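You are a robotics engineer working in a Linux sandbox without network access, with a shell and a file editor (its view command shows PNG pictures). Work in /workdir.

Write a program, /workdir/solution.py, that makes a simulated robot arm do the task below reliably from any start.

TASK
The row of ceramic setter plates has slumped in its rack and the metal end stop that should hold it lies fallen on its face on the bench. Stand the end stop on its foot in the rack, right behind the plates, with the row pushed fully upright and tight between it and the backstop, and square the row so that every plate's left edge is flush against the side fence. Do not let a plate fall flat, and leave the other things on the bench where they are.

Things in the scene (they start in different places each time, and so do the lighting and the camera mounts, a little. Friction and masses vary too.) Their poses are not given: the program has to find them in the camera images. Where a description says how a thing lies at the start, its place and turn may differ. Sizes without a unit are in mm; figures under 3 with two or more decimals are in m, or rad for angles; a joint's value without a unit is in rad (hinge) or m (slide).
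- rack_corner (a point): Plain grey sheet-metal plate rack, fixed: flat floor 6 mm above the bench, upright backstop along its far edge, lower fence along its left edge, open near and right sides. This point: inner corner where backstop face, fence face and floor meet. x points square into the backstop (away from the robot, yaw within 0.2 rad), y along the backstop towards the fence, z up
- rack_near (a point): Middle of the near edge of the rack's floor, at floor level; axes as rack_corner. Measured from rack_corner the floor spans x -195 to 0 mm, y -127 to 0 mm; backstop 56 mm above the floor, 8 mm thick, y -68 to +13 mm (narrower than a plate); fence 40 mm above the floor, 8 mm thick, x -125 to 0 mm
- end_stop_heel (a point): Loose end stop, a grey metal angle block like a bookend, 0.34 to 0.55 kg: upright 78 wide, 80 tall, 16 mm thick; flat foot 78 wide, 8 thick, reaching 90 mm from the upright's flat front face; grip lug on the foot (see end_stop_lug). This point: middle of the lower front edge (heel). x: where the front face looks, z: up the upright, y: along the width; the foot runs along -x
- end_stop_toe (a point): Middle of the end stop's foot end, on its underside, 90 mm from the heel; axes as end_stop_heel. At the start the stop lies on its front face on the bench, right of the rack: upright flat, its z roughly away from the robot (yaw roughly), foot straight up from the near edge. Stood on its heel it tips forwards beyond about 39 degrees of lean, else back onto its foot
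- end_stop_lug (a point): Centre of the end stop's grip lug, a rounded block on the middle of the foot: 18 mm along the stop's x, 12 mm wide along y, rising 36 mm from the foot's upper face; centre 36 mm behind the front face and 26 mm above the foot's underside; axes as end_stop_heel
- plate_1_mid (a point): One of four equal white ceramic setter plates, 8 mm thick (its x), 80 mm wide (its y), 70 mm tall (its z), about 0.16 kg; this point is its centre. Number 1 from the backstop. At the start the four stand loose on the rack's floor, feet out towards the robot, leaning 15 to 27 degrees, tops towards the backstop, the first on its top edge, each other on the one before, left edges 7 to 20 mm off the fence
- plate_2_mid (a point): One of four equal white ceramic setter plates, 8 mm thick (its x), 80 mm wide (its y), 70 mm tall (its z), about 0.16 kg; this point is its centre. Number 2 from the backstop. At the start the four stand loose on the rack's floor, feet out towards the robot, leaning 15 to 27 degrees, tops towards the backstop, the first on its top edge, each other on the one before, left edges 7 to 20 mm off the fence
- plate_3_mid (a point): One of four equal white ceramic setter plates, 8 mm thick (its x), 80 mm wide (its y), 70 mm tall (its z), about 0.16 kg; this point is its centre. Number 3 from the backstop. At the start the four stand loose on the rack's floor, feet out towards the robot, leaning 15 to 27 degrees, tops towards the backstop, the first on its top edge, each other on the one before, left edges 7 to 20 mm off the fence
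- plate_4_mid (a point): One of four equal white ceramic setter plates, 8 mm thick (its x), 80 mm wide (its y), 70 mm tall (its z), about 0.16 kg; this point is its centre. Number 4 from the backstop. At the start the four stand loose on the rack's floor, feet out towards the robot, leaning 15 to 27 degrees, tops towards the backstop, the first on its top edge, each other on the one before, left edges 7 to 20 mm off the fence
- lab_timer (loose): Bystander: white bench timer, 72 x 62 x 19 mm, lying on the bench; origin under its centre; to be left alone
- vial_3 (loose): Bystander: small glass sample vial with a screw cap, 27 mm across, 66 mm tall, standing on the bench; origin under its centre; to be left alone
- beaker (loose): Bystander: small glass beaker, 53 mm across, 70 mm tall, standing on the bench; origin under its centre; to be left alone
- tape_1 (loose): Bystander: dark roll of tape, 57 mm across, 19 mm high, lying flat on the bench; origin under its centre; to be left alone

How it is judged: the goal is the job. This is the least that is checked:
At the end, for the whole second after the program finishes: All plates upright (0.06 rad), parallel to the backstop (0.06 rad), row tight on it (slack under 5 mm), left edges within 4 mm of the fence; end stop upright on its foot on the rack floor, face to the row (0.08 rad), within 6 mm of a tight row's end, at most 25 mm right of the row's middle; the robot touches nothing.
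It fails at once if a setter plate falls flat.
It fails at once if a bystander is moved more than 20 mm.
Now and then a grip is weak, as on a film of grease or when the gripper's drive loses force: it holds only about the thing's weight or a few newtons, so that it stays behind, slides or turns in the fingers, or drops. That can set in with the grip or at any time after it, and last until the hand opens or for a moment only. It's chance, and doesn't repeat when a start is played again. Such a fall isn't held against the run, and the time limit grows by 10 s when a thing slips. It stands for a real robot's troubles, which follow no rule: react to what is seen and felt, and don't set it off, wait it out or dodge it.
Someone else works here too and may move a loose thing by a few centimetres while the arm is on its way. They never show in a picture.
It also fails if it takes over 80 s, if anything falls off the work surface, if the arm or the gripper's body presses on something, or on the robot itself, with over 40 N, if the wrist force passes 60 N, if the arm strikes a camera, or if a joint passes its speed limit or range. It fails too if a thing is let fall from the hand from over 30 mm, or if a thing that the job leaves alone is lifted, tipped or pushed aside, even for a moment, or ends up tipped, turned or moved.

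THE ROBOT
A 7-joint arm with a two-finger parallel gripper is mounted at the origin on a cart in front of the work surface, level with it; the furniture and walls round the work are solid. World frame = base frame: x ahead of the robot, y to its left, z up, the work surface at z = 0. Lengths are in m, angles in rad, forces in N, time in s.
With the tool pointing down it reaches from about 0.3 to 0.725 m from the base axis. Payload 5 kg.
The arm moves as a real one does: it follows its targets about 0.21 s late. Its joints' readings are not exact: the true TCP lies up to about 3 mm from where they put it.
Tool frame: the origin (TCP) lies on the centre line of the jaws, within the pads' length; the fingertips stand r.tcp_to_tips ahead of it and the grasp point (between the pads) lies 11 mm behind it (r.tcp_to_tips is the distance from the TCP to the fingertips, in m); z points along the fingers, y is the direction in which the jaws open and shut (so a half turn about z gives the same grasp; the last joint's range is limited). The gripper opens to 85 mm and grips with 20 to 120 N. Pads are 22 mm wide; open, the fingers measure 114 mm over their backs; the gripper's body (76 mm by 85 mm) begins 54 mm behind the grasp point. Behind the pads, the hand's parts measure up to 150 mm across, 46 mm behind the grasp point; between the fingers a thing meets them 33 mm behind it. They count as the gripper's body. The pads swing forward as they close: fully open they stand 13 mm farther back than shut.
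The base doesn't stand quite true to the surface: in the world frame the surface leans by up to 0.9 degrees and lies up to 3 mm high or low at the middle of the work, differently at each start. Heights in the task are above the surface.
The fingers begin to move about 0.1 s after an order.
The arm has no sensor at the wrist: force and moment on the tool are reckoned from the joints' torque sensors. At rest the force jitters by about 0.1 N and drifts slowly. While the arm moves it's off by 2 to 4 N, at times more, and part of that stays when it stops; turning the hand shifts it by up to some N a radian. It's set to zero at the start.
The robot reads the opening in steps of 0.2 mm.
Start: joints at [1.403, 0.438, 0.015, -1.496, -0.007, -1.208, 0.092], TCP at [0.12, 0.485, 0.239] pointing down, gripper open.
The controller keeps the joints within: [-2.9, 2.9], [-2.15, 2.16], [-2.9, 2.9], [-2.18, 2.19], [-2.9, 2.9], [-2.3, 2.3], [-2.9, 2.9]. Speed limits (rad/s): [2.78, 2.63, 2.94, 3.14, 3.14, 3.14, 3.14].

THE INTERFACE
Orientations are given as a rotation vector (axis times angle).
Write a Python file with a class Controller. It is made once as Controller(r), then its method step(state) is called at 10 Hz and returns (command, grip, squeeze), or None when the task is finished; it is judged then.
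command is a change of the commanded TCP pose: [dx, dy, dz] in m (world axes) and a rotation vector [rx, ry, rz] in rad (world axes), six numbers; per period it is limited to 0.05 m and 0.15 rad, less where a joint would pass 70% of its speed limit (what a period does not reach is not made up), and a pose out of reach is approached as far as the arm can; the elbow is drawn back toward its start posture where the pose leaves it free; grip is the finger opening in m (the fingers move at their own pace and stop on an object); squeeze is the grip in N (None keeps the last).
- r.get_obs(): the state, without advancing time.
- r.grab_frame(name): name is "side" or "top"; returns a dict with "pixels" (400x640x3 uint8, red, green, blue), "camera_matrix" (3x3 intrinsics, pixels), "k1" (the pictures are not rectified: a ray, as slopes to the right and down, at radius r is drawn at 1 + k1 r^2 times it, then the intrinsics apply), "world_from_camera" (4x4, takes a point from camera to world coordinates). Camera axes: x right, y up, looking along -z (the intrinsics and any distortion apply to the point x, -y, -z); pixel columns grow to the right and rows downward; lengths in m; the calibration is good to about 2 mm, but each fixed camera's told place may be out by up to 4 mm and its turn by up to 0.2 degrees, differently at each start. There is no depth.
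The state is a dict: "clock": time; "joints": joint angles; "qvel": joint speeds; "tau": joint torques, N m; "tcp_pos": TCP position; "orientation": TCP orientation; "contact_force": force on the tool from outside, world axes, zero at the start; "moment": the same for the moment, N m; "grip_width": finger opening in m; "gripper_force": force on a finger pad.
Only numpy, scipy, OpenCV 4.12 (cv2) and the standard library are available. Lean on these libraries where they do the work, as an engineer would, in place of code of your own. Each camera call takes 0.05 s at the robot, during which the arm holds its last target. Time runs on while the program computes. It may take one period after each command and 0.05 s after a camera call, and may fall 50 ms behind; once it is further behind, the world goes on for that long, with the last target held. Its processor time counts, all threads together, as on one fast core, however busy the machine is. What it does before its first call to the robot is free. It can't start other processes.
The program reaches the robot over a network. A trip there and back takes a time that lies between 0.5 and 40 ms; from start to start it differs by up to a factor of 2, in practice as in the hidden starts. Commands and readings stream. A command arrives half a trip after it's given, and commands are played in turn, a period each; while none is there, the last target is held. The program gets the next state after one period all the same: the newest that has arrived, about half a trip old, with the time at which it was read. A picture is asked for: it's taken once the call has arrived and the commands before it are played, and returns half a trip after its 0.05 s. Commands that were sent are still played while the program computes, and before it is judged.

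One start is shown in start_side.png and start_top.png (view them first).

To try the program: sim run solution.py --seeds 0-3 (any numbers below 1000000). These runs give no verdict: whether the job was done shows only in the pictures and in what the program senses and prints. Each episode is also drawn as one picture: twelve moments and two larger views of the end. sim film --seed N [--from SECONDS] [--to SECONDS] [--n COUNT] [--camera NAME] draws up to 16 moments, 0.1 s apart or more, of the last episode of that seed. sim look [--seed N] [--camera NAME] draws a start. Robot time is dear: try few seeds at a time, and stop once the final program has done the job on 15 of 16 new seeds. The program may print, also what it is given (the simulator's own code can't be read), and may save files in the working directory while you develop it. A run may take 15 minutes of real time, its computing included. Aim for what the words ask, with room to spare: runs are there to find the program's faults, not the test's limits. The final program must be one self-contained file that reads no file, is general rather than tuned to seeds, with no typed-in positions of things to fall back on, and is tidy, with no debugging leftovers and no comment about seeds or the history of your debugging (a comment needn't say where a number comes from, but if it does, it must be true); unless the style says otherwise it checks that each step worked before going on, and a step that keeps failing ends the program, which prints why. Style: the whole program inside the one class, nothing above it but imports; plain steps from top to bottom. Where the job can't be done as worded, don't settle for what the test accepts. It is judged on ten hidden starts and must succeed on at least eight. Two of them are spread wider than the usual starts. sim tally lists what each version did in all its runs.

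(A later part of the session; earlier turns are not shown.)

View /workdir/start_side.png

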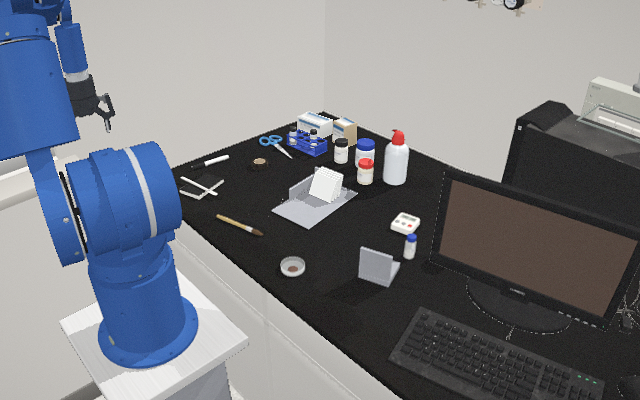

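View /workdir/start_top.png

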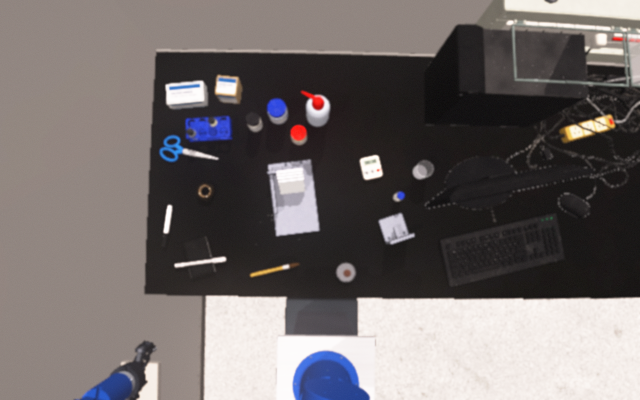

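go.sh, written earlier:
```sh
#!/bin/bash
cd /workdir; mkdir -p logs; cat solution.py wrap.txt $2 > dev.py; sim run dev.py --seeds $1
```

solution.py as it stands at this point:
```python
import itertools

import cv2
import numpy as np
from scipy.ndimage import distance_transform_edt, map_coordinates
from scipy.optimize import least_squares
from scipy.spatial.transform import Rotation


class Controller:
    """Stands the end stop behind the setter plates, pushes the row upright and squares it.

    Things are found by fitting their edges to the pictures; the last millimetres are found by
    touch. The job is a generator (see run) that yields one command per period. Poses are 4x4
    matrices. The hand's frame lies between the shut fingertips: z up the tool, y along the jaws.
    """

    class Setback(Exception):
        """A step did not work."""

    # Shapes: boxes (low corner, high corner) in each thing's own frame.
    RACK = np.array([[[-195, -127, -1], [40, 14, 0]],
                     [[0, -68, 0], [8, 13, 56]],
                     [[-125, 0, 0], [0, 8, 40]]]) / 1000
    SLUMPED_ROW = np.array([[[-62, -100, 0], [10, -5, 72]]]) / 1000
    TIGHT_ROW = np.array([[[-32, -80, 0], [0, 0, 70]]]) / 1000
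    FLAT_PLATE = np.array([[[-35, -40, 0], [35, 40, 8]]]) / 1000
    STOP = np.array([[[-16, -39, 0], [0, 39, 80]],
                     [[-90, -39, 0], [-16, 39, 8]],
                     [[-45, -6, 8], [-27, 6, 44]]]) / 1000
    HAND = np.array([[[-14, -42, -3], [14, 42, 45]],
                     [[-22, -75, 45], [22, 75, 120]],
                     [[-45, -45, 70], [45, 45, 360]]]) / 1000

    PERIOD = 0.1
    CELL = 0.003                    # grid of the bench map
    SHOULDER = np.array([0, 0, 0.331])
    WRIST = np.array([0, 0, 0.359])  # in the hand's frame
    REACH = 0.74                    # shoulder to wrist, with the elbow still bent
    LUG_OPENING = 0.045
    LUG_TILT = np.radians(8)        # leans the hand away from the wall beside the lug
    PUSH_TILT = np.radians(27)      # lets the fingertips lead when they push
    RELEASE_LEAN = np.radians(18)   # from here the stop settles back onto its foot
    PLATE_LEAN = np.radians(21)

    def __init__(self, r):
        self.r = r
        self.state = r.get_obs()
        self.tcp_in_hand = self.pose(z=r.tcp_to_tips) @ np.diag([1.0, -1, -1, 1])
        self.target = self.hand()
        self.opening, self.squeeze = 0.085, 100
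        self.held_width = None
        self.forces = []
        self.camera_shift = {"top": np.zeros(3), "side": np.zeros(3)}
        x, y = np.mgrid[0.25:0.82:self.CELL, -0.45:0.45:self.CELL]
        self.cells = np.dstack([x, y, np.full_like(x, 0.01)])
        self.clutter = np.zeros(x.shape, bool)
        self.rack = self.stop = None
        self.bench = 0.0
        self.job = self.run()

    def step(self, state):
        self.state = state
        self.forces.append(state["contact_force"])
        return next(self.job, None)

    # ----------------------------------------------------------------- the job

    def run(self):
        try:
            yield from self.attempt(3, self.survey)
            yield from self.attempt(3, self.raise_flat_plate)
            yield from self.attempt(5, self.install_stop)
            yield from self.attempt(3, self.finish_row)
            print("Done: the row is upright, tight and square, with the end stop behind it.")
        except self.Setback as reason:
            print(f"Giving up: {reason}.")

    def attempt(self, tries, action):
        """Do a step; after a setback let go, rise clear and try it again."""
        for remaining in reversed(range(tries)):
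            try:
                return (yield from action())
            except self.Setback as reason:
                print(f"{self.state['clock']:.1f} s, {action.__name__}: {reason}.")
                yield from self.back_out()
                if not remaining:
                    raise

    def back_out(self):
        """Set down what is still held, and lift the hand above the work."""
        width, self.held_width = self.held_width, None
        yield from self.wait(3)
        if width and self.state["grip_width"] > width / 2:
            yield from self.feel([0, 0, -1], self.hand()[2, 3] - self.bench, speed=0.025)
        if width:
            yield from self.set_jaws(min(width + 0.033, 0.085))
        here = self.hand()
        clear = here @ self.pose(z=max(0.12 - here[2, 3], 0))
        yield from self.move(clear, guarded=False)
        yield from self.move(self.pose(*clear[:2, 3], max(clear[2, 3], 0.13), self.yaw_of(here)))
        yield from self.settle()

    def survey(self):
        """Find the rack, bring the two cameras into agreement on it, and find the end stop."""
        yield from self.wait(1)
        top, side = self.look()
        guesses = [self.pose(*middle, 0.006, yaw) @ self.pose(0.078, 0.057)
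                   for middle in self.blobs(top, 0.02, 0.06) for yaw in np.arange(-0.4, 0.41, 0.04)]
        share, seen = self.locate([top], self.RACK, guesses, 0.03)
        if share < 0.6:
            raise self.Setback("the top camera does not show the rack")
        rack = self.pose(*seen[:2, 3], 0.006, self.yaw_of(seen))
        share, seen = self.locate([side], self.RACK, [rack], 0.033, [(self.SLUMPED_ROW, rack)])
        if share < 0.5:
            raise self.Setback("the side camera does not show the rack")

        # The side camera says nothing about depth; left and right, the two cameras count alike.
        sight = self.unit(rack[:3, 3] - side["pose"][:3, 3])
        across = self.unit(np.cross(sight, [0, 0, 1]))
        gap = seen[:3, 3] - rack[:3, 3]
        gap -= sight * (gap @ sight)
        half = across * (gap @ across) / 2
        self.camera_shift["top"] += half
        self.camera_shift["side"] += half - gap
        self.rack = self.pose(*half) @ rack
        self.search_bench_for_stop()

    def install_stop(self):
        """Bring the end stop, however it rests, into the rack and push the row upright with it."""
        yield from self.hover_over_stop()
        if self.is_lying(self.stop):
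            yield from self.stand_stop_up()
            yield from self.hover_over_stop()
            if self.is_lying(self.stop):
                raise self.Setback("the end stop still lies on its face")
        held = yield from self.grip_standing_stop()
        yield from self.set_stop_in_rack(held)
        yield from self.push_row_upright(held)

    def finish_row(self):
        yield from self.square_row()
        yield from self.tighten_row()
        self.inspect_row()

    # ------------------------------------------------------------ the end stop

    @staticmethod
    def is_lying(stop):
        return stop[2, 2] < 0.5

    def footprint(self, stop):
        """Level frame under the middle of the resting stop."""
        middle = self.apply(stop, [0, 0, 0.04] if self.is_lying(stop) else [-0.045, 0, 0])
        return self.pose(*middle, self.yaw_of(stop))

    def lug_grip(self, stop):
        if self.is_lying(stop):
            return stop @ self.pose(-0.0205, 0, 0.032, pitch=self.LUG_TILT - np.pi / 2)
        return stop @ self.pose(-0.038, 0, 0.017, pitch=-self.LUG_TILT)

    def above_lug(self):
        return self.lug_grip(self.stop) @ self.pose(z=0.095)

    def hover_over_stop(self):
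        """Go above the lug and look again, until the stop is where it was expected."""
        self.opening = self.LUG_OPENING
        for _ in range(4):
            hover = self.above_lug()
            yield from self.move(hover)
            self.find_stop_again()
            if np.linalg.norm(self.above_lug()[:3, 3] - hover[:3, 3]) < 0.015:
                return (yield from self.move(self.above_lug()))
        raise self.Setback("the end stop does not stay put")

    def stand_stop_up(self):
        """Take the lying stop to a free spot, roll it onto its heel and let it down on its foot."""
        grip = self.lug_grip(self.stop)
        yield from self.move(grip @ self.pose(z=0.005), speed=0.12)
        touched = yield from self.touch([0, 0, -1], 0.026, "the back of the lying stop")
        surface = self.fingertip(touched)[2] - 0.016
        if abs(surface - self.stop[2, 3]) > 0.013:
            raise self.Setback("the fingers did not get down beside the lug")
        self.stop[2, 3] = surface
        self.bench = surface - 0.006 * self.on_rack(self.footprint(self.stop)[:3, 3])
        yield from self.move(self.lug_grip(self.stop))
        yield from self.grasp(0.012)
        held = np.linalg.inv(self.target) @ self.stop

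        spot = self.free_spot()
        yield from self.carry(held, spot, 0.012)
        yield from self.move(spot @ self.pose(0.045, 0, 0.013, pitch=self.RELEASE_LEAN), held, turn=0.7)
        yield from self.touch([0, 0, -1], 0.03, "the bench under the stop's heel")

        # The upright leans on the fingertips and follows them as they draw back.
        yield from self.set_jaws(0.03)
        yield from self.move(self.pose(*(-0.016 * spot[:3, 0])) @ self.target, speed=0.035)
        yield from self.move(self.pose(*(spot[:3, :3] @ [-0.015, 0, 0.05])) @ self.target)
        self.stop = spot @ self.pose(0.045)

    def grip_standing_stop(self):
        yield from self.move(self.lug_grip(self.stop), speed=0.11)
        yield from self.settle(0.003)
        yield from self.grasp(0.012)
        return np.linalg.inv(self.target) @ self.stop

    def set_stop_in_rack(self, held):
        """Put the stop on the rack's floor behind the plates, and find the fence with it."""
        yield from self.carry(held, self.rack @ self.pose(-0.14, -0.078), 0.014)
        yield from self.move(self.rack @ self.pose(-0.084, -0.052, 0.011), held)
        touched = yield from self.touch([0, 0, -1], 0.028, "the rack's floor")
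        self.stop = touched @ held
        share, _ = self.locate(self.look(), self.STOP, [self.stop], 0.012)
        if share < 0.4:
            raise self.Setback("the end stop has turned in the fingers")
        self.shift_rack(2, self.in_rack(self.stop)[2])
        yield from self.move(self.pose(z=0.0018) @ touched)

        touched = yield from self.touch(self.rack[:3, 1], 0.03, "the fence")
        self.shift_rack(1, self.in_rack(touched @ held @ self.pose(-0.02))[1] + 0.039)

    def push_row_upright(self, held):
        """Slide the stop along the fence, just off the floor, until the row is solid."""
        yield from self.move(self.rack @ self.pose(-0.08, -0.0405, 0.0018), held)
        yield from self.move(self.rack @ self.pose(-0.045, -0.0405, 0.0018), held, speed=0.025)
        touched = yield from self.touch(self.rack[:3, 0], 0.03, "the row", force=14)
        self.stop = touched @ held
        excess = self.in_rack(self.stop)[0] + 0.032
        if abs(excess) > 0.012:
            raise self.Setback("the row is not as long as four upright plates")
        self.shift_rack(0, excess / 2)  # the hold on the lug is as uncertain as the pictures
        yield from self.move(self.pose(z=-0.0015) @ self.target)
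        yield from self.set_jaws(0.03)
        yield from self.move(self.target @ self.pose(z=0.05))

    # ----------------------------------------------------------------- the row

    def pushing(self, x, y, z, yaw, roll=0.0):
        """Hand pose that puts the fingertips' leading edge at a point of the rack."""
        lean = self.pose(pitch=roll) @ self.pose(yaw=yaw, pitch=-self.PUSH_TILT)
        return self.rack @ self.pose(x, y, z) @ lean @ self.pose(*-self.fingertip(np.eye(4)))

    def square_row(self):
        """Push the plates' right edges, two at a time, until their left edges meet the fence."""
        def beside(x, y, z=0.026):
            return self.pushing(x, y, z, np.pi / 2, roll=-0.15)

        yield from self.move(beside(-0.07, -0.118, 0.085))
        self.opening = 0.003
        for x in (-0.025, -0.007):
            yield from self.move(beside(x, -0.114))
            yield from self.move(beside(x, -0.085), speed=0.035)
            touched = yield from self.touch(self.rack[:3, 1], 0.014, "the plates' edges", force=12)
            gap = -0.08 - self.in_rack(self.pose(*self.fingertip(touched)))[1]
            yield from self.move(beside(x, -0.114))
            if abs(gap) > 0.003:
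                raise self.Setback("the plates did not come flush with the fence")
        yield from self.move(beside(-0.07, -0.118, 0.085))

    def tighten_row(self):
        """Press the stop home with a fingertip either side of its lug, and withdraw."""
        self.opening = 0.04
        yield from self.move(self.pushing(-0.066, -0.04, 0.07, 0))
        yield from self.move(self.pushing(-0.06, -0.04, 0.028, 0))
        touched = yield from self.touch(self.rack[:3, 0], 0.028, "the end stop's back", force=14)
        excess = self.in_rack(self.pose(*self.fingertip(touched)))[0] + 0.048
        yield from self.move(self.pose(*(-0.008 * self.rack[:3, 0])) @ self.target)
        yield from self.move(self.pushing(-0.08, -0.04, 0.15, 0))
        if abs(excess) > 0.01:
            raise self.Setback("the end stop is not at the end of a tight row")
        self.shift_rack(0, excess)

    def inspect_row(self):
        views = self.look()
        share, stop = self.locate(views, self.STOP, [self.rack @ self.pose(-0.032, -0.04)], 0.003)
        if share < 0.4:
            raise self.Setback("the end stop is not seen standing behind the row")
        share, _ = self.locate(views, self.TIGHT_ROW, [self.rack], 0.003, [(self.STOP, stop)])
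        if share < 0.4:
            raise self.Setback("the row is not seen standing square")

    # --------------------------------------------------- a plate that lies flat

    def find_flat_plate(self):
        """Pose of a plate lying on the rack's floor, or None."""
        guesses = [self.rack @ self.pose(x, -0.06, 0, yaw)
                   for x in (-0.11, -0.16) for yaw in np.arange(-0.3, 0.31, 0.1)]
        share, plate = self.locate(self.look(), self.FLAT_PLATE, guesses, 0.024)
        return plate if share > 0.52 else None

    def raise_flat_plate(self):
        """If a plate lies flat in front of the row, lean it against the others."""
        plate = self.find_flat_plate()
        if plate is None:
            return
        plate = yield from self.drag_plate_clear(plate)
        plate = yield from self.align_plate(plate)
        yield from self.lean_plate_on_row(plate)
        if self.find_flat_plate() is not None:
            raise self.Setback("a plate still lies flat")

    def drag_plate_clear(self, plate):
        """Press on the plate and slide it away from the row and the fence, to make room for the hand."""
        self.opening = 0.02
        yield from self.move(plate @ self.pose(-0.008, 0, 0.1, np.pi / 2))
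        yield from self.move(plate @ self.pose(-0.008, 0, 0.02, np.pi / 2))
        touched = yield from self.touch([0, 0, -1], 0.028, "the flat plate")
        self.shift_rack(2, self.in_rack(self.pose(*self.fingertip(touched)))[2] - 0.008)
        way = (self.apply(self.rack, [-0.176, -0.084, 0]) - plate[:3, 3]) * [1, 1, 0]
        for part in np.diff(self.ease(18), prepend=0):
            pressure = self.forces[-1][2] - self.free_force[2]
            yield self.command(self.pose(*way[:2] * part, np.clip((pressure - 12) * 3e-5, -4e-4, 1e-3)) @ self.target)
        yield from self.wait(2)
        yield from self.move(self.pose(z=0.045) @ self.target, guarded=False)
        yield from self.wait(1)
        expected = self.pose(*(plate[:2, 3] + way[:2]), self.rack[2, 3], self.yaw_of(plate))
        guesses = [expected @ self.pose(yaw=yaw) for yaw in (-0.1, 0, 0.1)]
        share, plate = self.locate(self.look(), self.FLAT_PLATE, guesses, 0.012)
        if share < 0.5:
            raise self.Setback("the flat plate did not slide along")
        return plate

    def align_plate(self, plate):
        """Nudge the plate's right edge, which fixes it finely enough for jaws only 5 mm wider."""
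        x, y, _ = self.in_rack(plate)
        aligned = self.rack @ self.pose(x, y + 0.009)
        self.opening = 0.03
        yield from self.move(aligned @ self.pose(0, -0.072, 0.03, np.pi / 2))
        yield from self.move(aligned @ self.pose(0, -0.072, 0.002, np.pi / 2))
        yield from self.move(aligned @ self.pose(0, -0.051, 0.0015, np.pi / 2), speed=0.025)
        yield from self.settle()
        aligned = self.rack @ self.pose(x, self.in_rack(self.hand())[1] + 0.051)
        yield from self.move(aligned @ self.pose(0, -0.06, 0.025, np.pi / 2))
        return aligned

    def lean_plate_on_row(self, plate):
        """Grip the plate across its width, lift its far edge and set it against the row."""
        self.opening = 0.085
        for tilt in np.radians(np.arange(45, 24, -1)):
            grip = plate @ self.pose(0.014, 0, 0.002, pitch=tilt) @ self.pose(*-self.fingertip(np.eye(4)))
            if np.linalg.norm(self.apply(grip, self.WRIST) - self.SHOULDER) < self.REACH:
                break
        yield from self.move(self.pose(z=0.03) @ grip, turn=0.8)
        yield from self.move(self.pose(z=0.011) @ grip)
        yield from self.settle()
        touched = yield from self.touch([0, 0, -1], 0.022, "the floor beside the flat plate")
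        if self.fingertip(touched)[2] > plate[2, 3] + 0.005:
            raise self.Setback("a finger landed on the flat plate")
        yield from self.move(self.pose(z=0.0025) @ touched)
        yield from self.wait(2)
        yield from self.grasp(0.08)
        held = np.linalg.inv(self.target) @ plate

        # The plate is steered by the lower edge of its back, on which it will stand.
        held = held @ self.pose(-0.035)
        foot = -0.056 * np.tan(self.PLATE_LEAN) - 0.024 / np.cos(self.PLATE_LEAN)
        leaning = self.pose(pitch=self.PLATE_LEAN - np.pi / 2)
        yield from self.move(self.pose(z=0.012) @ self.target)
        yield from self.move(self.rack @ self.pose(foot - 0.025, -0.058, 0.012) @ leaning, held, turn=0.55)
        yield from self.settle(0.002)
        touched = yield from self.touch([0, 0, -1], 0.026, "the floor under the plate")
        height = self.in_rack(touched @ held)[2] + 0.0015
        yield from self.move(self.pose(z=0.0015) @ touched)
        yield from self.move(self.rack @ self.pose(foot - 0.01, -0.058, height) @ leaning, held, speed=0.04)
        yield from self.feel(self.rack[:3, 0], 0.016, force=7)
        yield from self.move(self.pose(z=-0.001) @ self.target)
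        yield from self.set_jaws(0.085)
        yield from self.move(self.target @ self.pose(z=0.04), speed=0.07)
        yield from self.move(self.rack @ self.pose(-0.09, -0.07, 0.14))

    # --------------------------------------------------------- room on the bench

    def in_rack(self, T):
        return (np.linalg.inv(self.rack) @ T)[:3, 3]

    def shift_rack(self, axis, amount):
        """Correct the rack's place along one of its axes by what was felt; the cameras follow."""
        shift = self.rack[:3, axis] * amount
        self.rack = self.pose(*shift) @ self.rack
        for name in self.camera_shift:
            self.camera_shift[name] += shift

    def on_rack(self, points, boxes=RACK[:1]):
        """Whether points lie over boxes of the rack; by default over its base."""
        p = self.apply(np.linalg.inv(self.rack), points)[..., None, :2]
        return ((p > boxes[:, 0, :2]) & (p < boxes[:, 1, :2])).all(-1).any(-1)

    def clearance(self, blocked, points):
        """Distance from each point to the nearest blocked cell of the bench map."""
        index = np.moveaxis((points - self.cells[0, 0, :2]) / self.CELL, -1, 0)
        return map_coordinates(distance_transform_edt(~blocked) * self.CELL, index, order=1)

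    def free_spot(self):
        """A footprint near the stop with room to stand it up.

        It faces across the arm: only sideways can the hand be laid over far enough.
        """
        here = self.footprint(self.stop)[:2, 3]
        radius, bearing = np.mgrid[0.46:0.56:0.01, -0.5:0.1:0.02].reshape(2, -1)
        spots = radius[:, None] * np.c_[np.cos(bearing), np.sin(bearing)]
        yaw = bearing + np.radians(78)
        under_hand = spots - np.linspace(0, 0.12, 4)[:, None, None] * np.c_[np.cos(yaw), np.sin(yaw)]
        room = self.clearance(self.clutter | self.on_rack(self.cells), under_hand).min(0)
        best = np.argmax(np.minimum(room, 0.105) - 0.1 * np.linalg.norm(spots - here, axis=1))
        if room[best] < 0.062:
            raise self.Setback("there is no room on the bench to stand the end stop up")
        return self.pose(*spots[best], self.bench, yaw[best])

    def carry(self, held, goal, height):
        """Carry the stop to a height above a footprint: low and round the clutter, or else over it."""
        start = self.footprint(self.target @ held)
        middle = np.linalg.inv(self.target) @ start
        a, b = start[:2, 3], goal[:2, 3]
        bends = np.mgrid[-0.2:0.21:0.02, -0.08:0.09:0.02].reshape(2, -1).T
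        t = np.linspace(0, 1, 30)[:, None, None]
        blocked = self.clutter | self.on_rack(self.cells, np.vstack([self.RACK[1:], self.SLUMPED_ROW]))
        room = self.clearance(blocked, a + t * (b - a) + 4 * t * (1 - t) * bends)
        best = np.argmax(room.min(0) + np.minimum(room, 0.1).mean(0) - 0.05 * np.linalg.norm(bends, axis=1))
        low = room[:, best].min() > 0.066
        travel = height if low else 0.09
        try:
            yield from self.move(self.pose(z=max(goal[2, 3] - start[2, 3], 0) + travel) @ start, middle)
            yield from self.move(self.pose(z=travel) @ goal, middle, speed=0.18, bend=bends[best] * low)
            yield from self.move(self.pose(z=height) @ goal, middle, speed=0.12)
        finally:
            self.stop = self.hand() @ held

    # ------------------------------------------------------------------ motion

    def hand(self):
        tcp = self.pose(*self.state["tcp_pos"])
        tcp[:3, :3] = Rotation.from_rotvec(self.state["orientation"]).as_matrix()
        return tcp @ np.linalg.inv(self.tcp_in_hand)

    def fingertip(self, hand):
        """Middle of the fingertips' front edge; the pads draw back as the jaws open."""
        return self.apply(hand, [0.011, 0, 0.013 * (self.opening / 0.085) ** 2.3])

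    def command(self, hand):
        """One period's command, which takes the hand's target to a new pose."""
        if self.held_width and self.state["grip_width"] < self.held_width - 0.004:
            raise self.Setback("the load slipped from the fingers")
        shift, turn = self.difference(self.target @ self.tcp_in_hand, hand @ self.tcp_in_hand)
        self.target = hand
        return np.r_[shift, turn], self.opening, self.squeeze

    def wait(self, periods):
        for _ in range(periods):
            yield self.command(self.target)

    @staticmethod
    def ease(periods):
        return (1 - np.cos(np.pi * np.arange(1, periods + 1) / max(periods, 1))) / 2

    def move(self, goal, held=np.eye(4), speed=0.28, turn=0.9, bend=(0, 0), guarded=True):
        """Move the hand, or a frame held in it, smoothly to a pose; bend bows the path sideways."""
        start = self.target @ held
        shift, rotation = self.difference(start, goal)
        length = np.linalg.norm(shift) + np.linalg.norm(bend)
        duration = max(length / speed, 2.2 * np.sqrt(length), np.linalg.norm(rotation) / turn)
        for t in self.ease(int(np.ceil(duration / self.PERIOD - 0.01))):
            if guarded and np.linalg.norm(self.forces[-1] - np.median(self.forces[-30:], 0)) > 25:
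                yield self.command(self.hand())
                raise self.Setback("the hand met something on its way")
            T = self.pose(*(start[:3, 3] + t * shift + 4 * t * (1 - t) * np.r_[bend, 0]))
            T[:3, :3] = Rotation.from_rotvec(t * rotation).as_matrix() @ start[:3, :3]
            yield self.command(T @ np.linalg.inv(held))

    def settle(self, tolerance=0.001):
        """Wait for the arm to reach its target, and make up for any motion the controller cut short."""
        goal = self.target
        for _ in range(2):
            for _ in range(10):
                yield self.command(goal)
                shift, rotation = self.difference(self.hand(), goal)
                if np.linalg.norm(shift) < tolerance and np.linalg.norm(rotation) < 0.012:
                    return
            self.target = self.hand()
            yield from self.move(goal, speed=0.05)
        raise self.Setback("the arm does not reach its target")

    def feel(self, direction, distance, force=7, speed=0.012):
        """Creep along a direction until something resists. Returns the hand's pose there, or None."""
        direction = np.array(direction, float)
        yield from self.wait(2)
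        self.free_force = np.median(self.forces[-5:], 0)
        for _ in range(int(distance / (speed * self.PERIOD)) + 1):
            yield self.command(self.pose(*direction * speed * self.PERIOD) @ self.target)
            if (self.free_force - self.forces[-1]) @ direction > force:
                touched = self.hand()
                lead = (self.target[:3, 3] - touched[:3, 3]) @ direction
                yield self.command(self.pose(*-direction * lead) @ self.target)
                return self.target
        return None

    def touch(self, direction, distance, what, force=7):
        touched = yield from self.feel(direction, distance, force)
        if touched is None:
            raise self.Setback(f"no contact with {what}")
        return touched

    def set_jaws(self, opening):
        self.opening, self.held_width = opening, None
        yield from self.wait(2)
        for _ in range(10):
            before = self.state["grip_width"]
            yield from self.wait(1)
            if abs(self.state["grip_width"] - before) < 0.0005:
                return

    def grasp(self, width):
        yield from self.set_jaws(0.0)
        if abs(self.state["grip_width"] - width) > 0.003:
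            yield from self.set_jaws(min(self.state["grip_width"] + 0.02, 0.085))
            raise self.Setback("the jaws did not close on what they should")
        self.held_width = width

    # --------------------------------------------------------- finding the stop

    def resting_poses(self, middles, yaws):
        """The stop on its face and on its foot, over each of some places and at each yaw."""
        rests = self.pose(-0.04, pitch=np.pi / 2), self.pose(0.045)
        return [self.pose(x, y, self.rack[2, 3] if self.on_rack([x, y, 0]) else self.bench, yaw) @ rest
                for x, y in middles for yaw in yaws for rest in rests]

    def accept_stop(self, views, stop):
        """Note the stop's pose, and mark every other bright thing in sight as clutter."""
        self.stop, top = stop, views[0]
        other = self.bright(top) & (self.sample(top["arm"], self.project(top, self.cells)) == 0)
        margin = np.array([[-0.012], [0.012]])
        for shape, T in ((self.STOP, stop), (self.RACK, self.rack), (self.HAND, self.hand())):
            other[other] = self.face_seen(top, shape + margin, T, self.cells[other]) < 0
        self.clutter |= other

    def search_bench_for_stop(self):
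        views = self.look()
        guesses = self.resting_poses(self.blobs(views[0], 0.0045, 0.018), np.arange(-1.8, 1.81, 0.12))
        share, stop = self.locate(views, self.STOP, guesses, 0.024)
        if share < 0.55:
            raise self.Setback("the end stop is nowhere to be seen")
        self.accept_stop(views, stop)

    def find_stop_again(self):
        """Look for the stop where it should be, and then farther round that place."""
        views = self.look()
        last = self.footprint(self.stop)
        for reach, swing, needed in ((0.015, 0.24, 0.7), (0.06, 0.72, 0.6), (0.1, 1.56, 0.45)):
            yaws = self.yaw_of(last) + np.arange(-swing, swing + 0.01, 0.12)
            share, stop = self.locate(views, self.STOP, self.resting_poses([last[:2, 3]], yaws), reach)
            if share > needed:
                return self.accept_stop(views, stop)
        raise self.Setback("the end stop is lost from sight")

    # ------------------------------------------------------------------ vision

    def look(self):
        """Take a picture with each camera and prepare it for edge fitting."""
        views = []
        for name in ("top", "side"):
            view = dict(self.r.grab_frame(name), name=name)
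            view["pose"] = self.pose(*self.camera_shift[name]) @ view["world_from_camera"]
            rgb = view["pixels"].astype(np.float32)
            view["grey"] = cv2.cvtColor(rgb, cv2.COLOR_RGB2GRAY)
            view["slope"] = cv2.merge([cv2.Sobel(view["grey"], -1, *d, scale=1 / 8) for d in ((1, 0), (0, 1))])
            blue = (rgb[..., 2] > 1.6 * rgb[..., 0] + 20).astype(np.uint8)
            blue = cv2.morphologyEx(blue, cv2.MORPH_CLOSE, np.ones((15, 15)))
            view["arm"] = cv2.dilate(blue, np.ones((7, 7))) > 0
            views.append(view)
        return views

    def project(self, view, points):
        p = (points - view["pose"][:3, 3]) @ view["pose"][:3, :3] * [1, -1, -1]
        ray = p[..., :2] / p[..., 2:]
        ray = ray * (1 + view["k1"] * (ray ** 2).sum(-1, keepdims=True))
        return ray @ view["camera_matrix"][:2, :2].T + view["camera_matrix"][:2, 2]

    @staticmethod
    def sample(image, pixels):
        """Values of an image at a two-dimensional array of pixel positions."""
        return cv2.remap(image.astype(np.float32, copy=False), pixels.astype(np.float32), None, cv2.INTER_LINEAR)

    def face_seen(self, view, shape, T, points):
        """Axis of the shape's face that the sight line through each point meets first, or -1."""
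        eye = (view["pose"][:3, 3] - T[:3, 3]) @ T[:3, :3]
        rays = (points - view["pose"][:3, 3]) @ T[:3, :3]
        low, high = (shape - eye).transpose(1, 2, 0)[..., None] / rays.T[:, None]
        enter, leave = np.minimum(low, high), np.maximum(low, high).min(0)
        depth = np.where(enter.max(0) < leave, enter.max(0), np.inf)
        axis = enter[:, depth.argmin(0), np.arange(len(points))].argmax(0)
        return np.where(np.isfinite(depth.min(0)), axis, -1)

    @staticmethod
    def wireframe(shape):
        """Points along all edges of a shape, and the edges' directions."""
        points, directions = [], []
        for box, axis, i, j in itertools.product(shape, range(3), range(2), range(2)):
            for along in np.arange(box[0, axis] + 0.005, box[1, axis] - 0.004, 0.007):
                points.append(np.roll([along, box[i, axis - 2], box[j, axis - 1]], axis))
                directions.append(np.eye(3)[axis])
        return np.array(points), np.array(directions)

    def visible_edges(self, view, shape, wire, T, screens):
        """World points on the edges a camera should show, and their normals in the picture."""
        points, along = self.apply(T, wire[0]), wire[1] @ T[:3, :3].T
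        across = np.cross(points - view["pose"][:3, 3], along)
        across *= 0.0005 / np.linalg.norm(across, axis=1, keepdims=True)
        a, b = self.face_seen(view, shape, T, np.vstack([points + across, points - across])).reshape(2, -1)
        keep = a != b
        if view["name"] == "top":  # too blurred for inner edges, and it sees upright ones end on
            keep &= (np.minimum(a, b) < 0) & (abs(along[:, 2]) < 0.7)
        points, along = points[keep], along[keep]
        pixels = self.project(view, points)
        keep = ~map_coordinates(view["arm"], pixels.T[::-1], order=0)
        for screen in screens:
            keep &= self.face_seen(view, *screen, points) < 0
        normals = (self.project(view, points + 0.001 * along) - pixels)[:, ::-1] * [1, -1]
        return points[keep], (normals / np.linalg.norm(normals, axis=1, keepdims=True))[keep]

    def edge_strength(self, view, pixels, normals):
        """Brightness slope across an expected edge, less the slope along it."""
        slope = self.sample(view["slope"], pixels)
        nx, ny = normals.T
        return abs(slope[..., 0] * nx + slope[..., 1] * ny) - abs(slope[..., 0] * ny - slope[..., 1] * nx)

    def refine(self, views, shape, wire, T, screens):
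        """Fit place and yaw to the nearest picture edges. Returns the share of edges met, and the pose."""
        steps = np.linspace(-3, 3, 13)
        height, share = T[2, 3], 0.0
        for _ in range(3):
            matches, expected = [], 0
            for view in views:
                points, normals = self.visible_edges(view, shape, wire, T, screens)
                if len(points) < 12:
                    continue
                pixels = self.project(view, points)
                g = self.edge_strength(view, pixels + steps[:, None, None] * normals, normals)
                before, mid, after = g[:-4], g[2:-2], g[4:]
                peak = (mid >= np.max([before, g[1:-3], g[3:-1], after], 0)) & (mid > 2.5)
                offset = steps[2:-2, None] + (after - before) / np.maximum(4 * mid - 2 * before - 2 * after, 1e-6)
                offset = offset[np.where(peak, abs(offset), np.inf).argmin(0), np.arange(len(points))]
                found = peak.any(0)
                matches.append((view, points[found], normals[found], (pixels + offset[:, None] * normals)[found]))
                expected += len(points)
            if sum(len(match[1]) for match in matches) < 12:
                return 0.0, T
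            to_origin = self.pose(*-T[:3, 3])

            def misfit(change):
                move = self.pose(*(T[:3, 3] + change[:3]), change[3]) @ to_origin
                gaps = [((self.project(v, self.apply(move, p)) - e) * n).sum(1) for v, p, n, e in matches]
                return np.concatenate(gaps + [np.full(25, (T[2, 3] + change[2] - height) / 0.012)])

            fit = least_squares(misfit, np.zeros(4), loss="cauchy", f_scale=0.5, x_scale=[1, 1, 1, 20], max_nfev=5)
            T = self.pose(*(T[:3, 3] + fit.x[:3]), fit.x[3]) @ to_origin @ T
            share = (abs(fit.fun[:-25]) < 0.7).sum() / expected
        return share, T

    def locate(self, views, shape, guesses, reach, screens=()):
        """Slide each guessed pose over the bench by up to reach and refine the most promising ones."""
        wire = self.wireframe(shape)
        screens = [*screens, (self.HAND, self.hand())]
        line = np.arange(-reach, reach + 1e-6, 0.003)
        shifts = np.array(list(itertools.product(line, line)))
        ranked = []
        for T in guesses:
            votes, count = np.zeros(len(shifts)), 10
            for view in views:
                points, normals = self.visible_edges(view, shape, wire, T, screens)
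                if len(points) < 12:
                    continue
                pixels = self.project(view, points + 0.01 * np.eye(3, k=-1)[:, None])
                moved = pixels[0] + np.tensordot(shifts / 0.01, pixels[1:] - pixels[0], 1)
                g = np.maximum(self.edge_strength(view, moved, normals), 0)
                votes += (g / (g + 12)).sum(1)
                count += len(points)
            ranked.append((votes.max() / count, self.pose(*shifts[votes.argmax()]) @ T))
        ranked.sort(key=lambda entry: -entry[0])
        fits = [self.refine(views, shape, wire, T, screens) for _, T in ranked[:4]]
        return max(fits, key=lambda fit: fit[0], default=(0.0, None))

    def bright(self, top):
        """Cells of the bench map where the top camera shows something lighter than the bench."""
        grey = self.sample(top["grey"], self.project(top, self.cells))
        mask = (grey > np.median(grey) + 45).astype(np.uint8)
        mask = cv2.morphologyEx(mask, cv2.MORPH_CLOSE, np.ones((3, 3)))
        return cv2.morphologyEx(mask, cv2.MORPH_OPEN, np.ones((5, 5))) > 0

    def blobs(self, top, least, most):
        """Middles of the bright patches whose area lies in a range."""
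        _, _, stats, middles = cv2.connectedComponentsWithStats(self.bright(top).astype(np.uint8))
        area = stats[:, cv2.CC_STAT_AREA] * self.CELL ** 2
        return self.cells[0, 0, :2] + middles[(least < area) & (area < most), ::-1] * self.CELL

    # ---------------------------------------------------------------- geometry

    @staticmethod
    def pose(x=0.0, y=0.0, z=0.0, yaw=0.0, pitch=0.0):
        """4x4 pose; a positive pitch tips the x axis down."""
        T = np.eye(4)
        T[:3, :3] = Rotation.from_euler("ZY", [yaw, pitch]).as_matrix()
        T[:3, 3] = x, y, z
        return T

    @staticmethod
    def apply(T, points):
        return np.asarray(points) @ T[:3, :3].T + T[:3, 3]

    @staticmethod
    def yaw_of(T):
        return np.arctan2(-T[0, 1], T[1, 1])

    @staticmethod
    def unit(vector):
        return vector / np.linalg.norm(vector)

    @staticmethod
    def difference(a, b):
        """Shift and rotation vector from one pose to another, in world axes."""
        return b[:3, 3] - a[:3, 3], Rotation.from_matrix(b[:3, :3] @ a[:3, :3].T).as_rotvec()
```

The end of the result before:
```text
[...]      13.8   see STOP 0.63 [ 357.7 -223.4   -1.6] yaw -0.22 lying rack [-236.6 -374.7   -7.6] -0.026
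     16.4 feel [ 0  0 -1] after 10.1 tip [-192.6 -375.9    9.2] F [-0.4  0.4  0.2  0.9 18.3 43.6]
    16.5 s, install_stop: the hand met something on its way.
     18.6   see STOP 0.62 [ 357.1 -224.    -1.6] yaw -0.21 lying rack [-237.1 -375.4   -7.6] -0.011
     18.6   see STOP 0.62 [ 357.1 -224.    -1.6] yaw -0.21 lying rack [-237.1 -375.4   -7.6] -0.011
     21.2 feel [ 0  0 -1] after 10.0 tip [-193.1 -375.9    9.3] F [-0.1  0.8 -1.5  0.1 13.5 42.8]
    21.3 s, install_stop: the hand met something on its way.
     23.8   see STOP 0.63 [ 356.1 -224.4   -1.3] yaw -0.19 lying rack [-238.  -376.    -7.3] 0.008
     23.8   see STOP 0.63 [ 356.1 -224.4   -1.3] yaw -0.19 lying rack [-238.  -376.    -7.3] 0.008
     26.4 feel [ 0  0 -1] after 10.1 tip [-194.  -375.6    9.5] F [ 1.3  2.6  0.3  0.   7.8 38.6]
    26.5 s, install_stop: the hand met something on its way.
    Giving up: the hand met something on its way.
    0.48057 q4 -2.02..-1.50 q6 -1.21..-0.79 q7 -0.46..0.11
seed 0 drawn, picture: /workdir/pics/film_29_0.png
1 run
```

```bash
cd /workdir; cat > lg.py <<'E'
import pickle,sys,numpy as np
from scipy.spatial.transform import Rotation as R
np.set_printoptions(precision=1,suppress=True,linewidth=220,floatmode='fixed')
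log,fr,fits,rack,cl=pickle.load(open('logs/%s.pkl'%sys.argv[1],'rb'));I=np.linalg.inv(rack)
k=int(sys.argv[4]) if len(sys.argv)>4 else 1
for s,h,t,w in log[::k]:
    if float(sys.argv[2])<=s['clock']<=float(sys.argv[3]):
        print('%.2f'%s['clock'],(I@h)[:3,3]*1e3,'err',(I@t-I@h)[:3,3]*1e3,'%.3f'%R.from_matrix(t[:3,:3]@h[:3,:3].T).magnitude(),'F',I[:3,:3]@s['contact_force'],'w %.1f g %.0f'%(s['grip_width']*1e3,s['gripper_force']),' '.join('%.2f'%q for q in s['joints']) if len(sys.argv)>5 else '','/'.join(w.split('/')[-2:]))
E
python3 lg.py 0.48057 4.2 7.3
```

```text
4.23 [-192.0 -376.6  108.8] err [ -1.7   0.2 -14.1] 0.004 F [ 4.4 -3.8 -1.0] w 45.0 g 0  stand_stop_up/move
4.33 [-191.5 -375.9  107.6] err [ -4.3  -0.4 -27.4] 0.003 F [ 3.5 -4.2 -2.3] w 45.0 g 0  stand_stop_up/move
4.43 [-190.5 -375.5  103.8] err [ -7.6  -0.7 -40.6] 0.004 F [ 4.8 -3.2 -0.7] w 45.0 g 0  stand_stop_up/move
4.53 [-192.1 -375.7   94.9] err [ -8.5  -0.4 -48.8] 0.005 F [ 4.2 -4.4 -0.1] w 45.0 g 0  stand_stop_up/move
4.63 [-194.9 -375.8   81.3] err [ -7.6  -0.3 -49.7] 0.004 F [ 3.1 -4.3 -1.1] w 45.0 g 0  stand_stop_up/move
4.73 [-197.3 -375.8   65.4] err [ -6.6  -0.3 -43.5] 0.002 F [ 4.1 -4.5 -1.6] w 45.0 g 0  stand_stop_up/move
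4.83 [-199.9 -375.5   49.6] err [ -4.5  -0.6 -31.0] 0.001 F [ 4.4 -4.1 -1.5] w 45.0 g 0  stand_stop_up/move
4.93 [-202.5 -375.3   35.9] err [ -1.9  -0.8 -17.3] 0.002 F [ 3.6 -3.5 -2.5] w 45.0 g 0  feel/wait
5.03 [-204.2 -375.4   26.4] err [-0.3 -0.7 -7.8] 0.003 F [ 4.9 -4.4 -0.4] w 45.0 g 0  feel/wait
5.13 [-204.6 -375.6   21.9] err [ 0.2 -0.5 -4.5] 0.002 F [ 3.8 -4.8 -1.5] w 45.0 g 0  feel/feel
5.23 [-204.5 -375.8   20.1] err [ 0.1 -0.3 -3.9] 0.001 F [ 3.8 -4.8 -0.3] w 45.0 g 0  feel/feel
5.33 [-204.7 -375.8   18.5] err [ 0.3 -0.3 -3.5] 0.001 F [ 3.6 -3.8 -2.3] w 45.0 g 0  feel/feel
5.43 [-205.0 -375.7   16.9] err [ 0.6 -0.4 -3.1] 0.001 F [ 4.4 -5.5 -1.1] w 45.0 g 0  feel/feel
5.53 [-205.2 -375.6   15.5] err [ 0.8 -0.5 -2.9] 0.002 F [ 4.5 -5.1 -1.6] w 45.0 g 0  feel/feel
5.63 [-205.3 -375.6   14.1] err [ 0.9 -0.5 -2.7] 0.002 F [ 3.5 -4.2 -1.6] w 45.0 g 0  feel/feel
5.73 [-205.4 -375.7   12.8] err [ 1.0 -0.4 -2.6] 0.002 F [ 5.0 -5.1 -0.6] w 45.0 g 0  feel/feel
5.83 [-205.4 -375.7   11.7] err [ 1.0 -0.4 -2.7] 0.002 F [ 3.8 -3.5 -1.8] w 45.0 g 0  feel/feel
5.93 [-204.8 -375.7   11.3] err [ 0.4 -0.4 -3.5] 0.000 F [ 4.6 -4.6 -1.6] w 45.0 g 0  feel/feel
6.03 [-204.4 -375.7   10.7] err [-0.0 -0.4 -4.1] 0.001 F [ 4.1 -3.6 -1.5] w 45.0 g 0  feel/feel
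6.13 [-204.3 -375.8    9.6] err [-0.1 -0.3 -4.3] 0.001 F [ 3.8 -4.1 -2.5] w 45.0 g 0  feel/feel
6.23 [-204.2 -375.8    8.6] err [-0.2 -0.3 -4.4] 0.002 F [ 4.8 -4.8 -1.9] w 45.0 g 0  feel/feel
6.33 [-204.2 -375.8    7.6] err [-0.2 -0.3  0.0] 0.002 F [ 4.4 -2.0 12.1] w 45.0 g 7  feel/feel
6.43 [-204.2 -375.9    7.2] err [0.0 0.0 0.0] 0.000 F [ 3.5  2.4 44.1] w 45.0 g 23  stand_stop_up/move
6.53 [-204.2 -375.8    7.4] err [-0.0 -0.0 -0.2] 0.000 F [ 3.1 -0.5 23.7] w 45.0 g 12  back_out/wait
6.63 [-204.1 -375.8    7.7] err [-0.0 -0.1 -0.5] 0.001 F [ 3.1 -3.0 10.7] w 45.0 g 6  back_out/wait
6.73 [-204.1 -375.7    7.8] err [-0.0 -0.1 -0.6] 0.001 F [ 3.6 -3.3  8.7] w 45.0 g 5  back_out/wait
6.83 [-204.1 -375.7    7.8] err [ 0.5 -0.1  3.4] 0.001 F [ 3.2 -3.3  8.2] w 45.0 g 5  back_out/move
6.93 [-204.1 -375.7    7.9] err [ 2.1 -0.2 14.8] 0.001 F [ 3.5 -3.4  6.6] w 45.0 g 4  back_out/move
7.03 [-203.4 -375.8    8.7] err [ 3.8 -0.1 31.1] 0.002 F [ 3.9 -4.7 -2.9] w 45.0 g 0  back_out/move
7.13 [-203.2 -375.7   12.9] err [ 6.4 -0.3 47.2] 0.002 F [ 4.3 -3.8 -1.4] w 45.0 g 0  back_out/move
7.23 [-205.8 -374.7   23.4] err [11.7 -1.3 57.0] 0.007 F [ 4.2 -3.3 -3.1] w 45.0 g 0  back_out/move
```

```bash
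cd /workdir; cat > ed.py <<'E'
def edit(*pairs):
    s=open('/workdir/solution.py').read()
    for a,b in zip(pairs[::2],pairs[1::2]):
        assert s.count(a)==1,(s.count(a),a)
        s=s.replace(a,b)
    open('/workdir/solution.py','w').write(s)
def between(a,b,new):
    s=open('/workdir/solution.py').read();i=s.index(a);j=s.index(b,i)
    open('/workdir/solution.py','w').write(s[:i]+new+s[j:])
E
python3 - <<'E'
from ed import *
between("        grip = self.lug_grip(self.stop)\n","        spot = self.free_spot()","        held = yield from self.grip_stop()\n")
between("    def grip_standing_stop","    def set_stop_in_rack","")
edit("    def stand_stop_up(self):",'''    def grip_stop(self):
        """Grip the lug; returns the stop's pose in the hand."""
        yield from self.move(self.lug_grip(self.stop), speed=0.1)
        yield from self.settle(0.003)
        yield from self.grasp(0.012)
        return np.linalg.inv(self.target) @ self.stop

    def stand_stop_up(self):''',
"self.grip_standing_stop()","self.grip_stop()",
"self.pose(-0.0205, 0, 0.032","self.pose(-0.0255, 0, 0.031",
"force=7, speed=0.012)","force=6, speed=0.004)","what, force=7)","what, force=6)",
"if guarded and np.linalg.norm(self.forces[-1] - np.median(self.forces[-30:], 0)) > 25:","if (np.median(self.forces[-30:], 0) - self.forces[-1]) @ shift > 20 * length:",
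", guarded=True","","clear, guarded=False","clear","self.target, guarded=False","self.target",
"                return self.target\n        return None","                yield from self.wait(1)\n                return self.target\n        return None",
"-0.052, 0.011)","-0.052, 0.008)",
"- self.bench, speed=0.025)","- self.bench)")
E
cat > fv.py <<'E'
import pickle,sys,cv2,numpy as np
from solution import Controller as C
c=C.__new__(C);ims=[]
for tag in sys.argv[1:]:
  log,fr,fits,rack,cl=pickle.load(open('logs/%s.pkl'%tag,'rb'))
  last={(i,n):(s,T) for i,n,s,T in fits if n not in('RACK','?') and T is not None}
  for (i,n),(s,T) in last.items():
    t,V,h=fr[i];row=[]
    for v in V:
        v['arm']=np.zeros((400,640),bool);sh=getattr(c,n)
        p,_=c.visible_edges(v,sh,c.wireframe(sh),T,[(c.HAND,h)]);u=c.project(v,p);o=(c.project(v,c.apply(T,sh.mean((0,1))))-[40,40]).astype(int)
        a=cv2.resize(v['pixels'][o[1]:o[1]+80,o[0]:o[0]+80],None,fx=4,fy=4,interpolation=cv2.INTER_CUBIC)
        for q in (u-o+.5)*4: cv2.circle(a,tuple(q.astype(int).tolist()),1,(255,0,0),-1)
        row.append(a)
    a=np.hstack(row);cv2.putText(a,'%.1f %s %.2f'%(t,n,s),(3,15),0,.6,(0,255,0),2);ims.append(a)
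while len(ims)%3: ims.append(ims[0]*0)
cv2.imwrite('z.png',np.vstack([np.hstack(ims[i:i+3]) for i in range(0,len(ims),3)])[...,::-1])
E
./go.sh 0; python3 fv.py 0.48057
```

View /workdir/z.png

```text
seed 0: ran (34.48 s, 2.44 s of it while the program computed)
  peaks (forces smoothed over 0.04 s; joint_speed as a share of its limit): {'wrist_N': 49.46, 'joint_speed': 0.47}
  printed:
      0.1   see STOP 0.77 [ 357.1 -224.7   -0.7] yaw -0.22 lying rack [-237.  -376.1   -6.7] -0.021
      0.1   see FLAT_PLATE 0.43 [488.5  42.9   5.2] yaw -0.20  rack [-160.6  -87.9   -0.8] 0.000
      3.7   see STOP 0.64 [ 357.1 -223.9   -0.9] yaw -0.22 lying rack [-237.1 -375.3   -6.9] -0.025
      3.7   see STOP 0.64 [ 357.1 -223.9   -0.9] yaw -0.22 lying rack [-237.1 -375.3   -6.9] -0.025
     13.5 feel [ 0  0 -1] after 13.6 tip [-108.1 -353.1   40.6] F [ 0.4  2.8  5.3  8.3 11.5 10.3]
     16.1   see STOP 0.71 [ 496.3 -213.9   -0.7] yaw 0.84  rack [-102.6 -338.2   -6.7] 1.039
     23.1 feel [ 0  0 -1] after 5.2 tip [-111.1  -52.    21.3] F [-0.1 -0.6  3.1  6.7 10.7  7.9]
     23.1   see STOP 0.31 [566.6  49.1   8.8] yaw -0.40  rack [-85.4 -66.5   2.8] -0.202
    23.1 s, install_stop: the end stop has turned in the fingers.
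     24.4 feel [ 0  0 -1] after 0.3 tip [-111.1  -52.    21. ] F [-0.2  1.9  5.2 10.1 15.7  8.8]
     27.0   see STOP 0.37 [573.9  64.4   5.7] yaw -0.22  rack [-81.1 -50.   -0.3] -0.023
     27.0   see STOP 0.42 [541.   32.6   6. ] yaw -0.22 lying rack [-107.2  -87.7    0. ] -0.021
     27.0   see STOP 0.55 [527.1  43.6   5.9] yaw 0.76 lying rack [-123.   -79.6   -0.1] 0.959
     29.1   see STOP 0.35 [533.4  49.1   5.5] yaw 0.76 lying rack [-117.9  -73.    -0.5] 0.957
     29.1   see STOP 0.47 [553.1  67.9   6.1] yaw 0.76 lying rack [-102.3  -50.7    0.1] 0.960
     29.1   see STOP 0.39 [591.9  20.4   5.3] yaw -0.18 lying rack [-54.8 -89.6  -0.7] 0.020
    29.1 s, install_stop: the end stop is lost from sight.
    Giving up: the arm does not reach its target.
    0.48057 q4 -2.01..-1.32 q6 -1.23..-0.55 q7 -2.31..0.44
seed 0 drawn, picture: /workdir/pics/film_30_0.png
1 run
```

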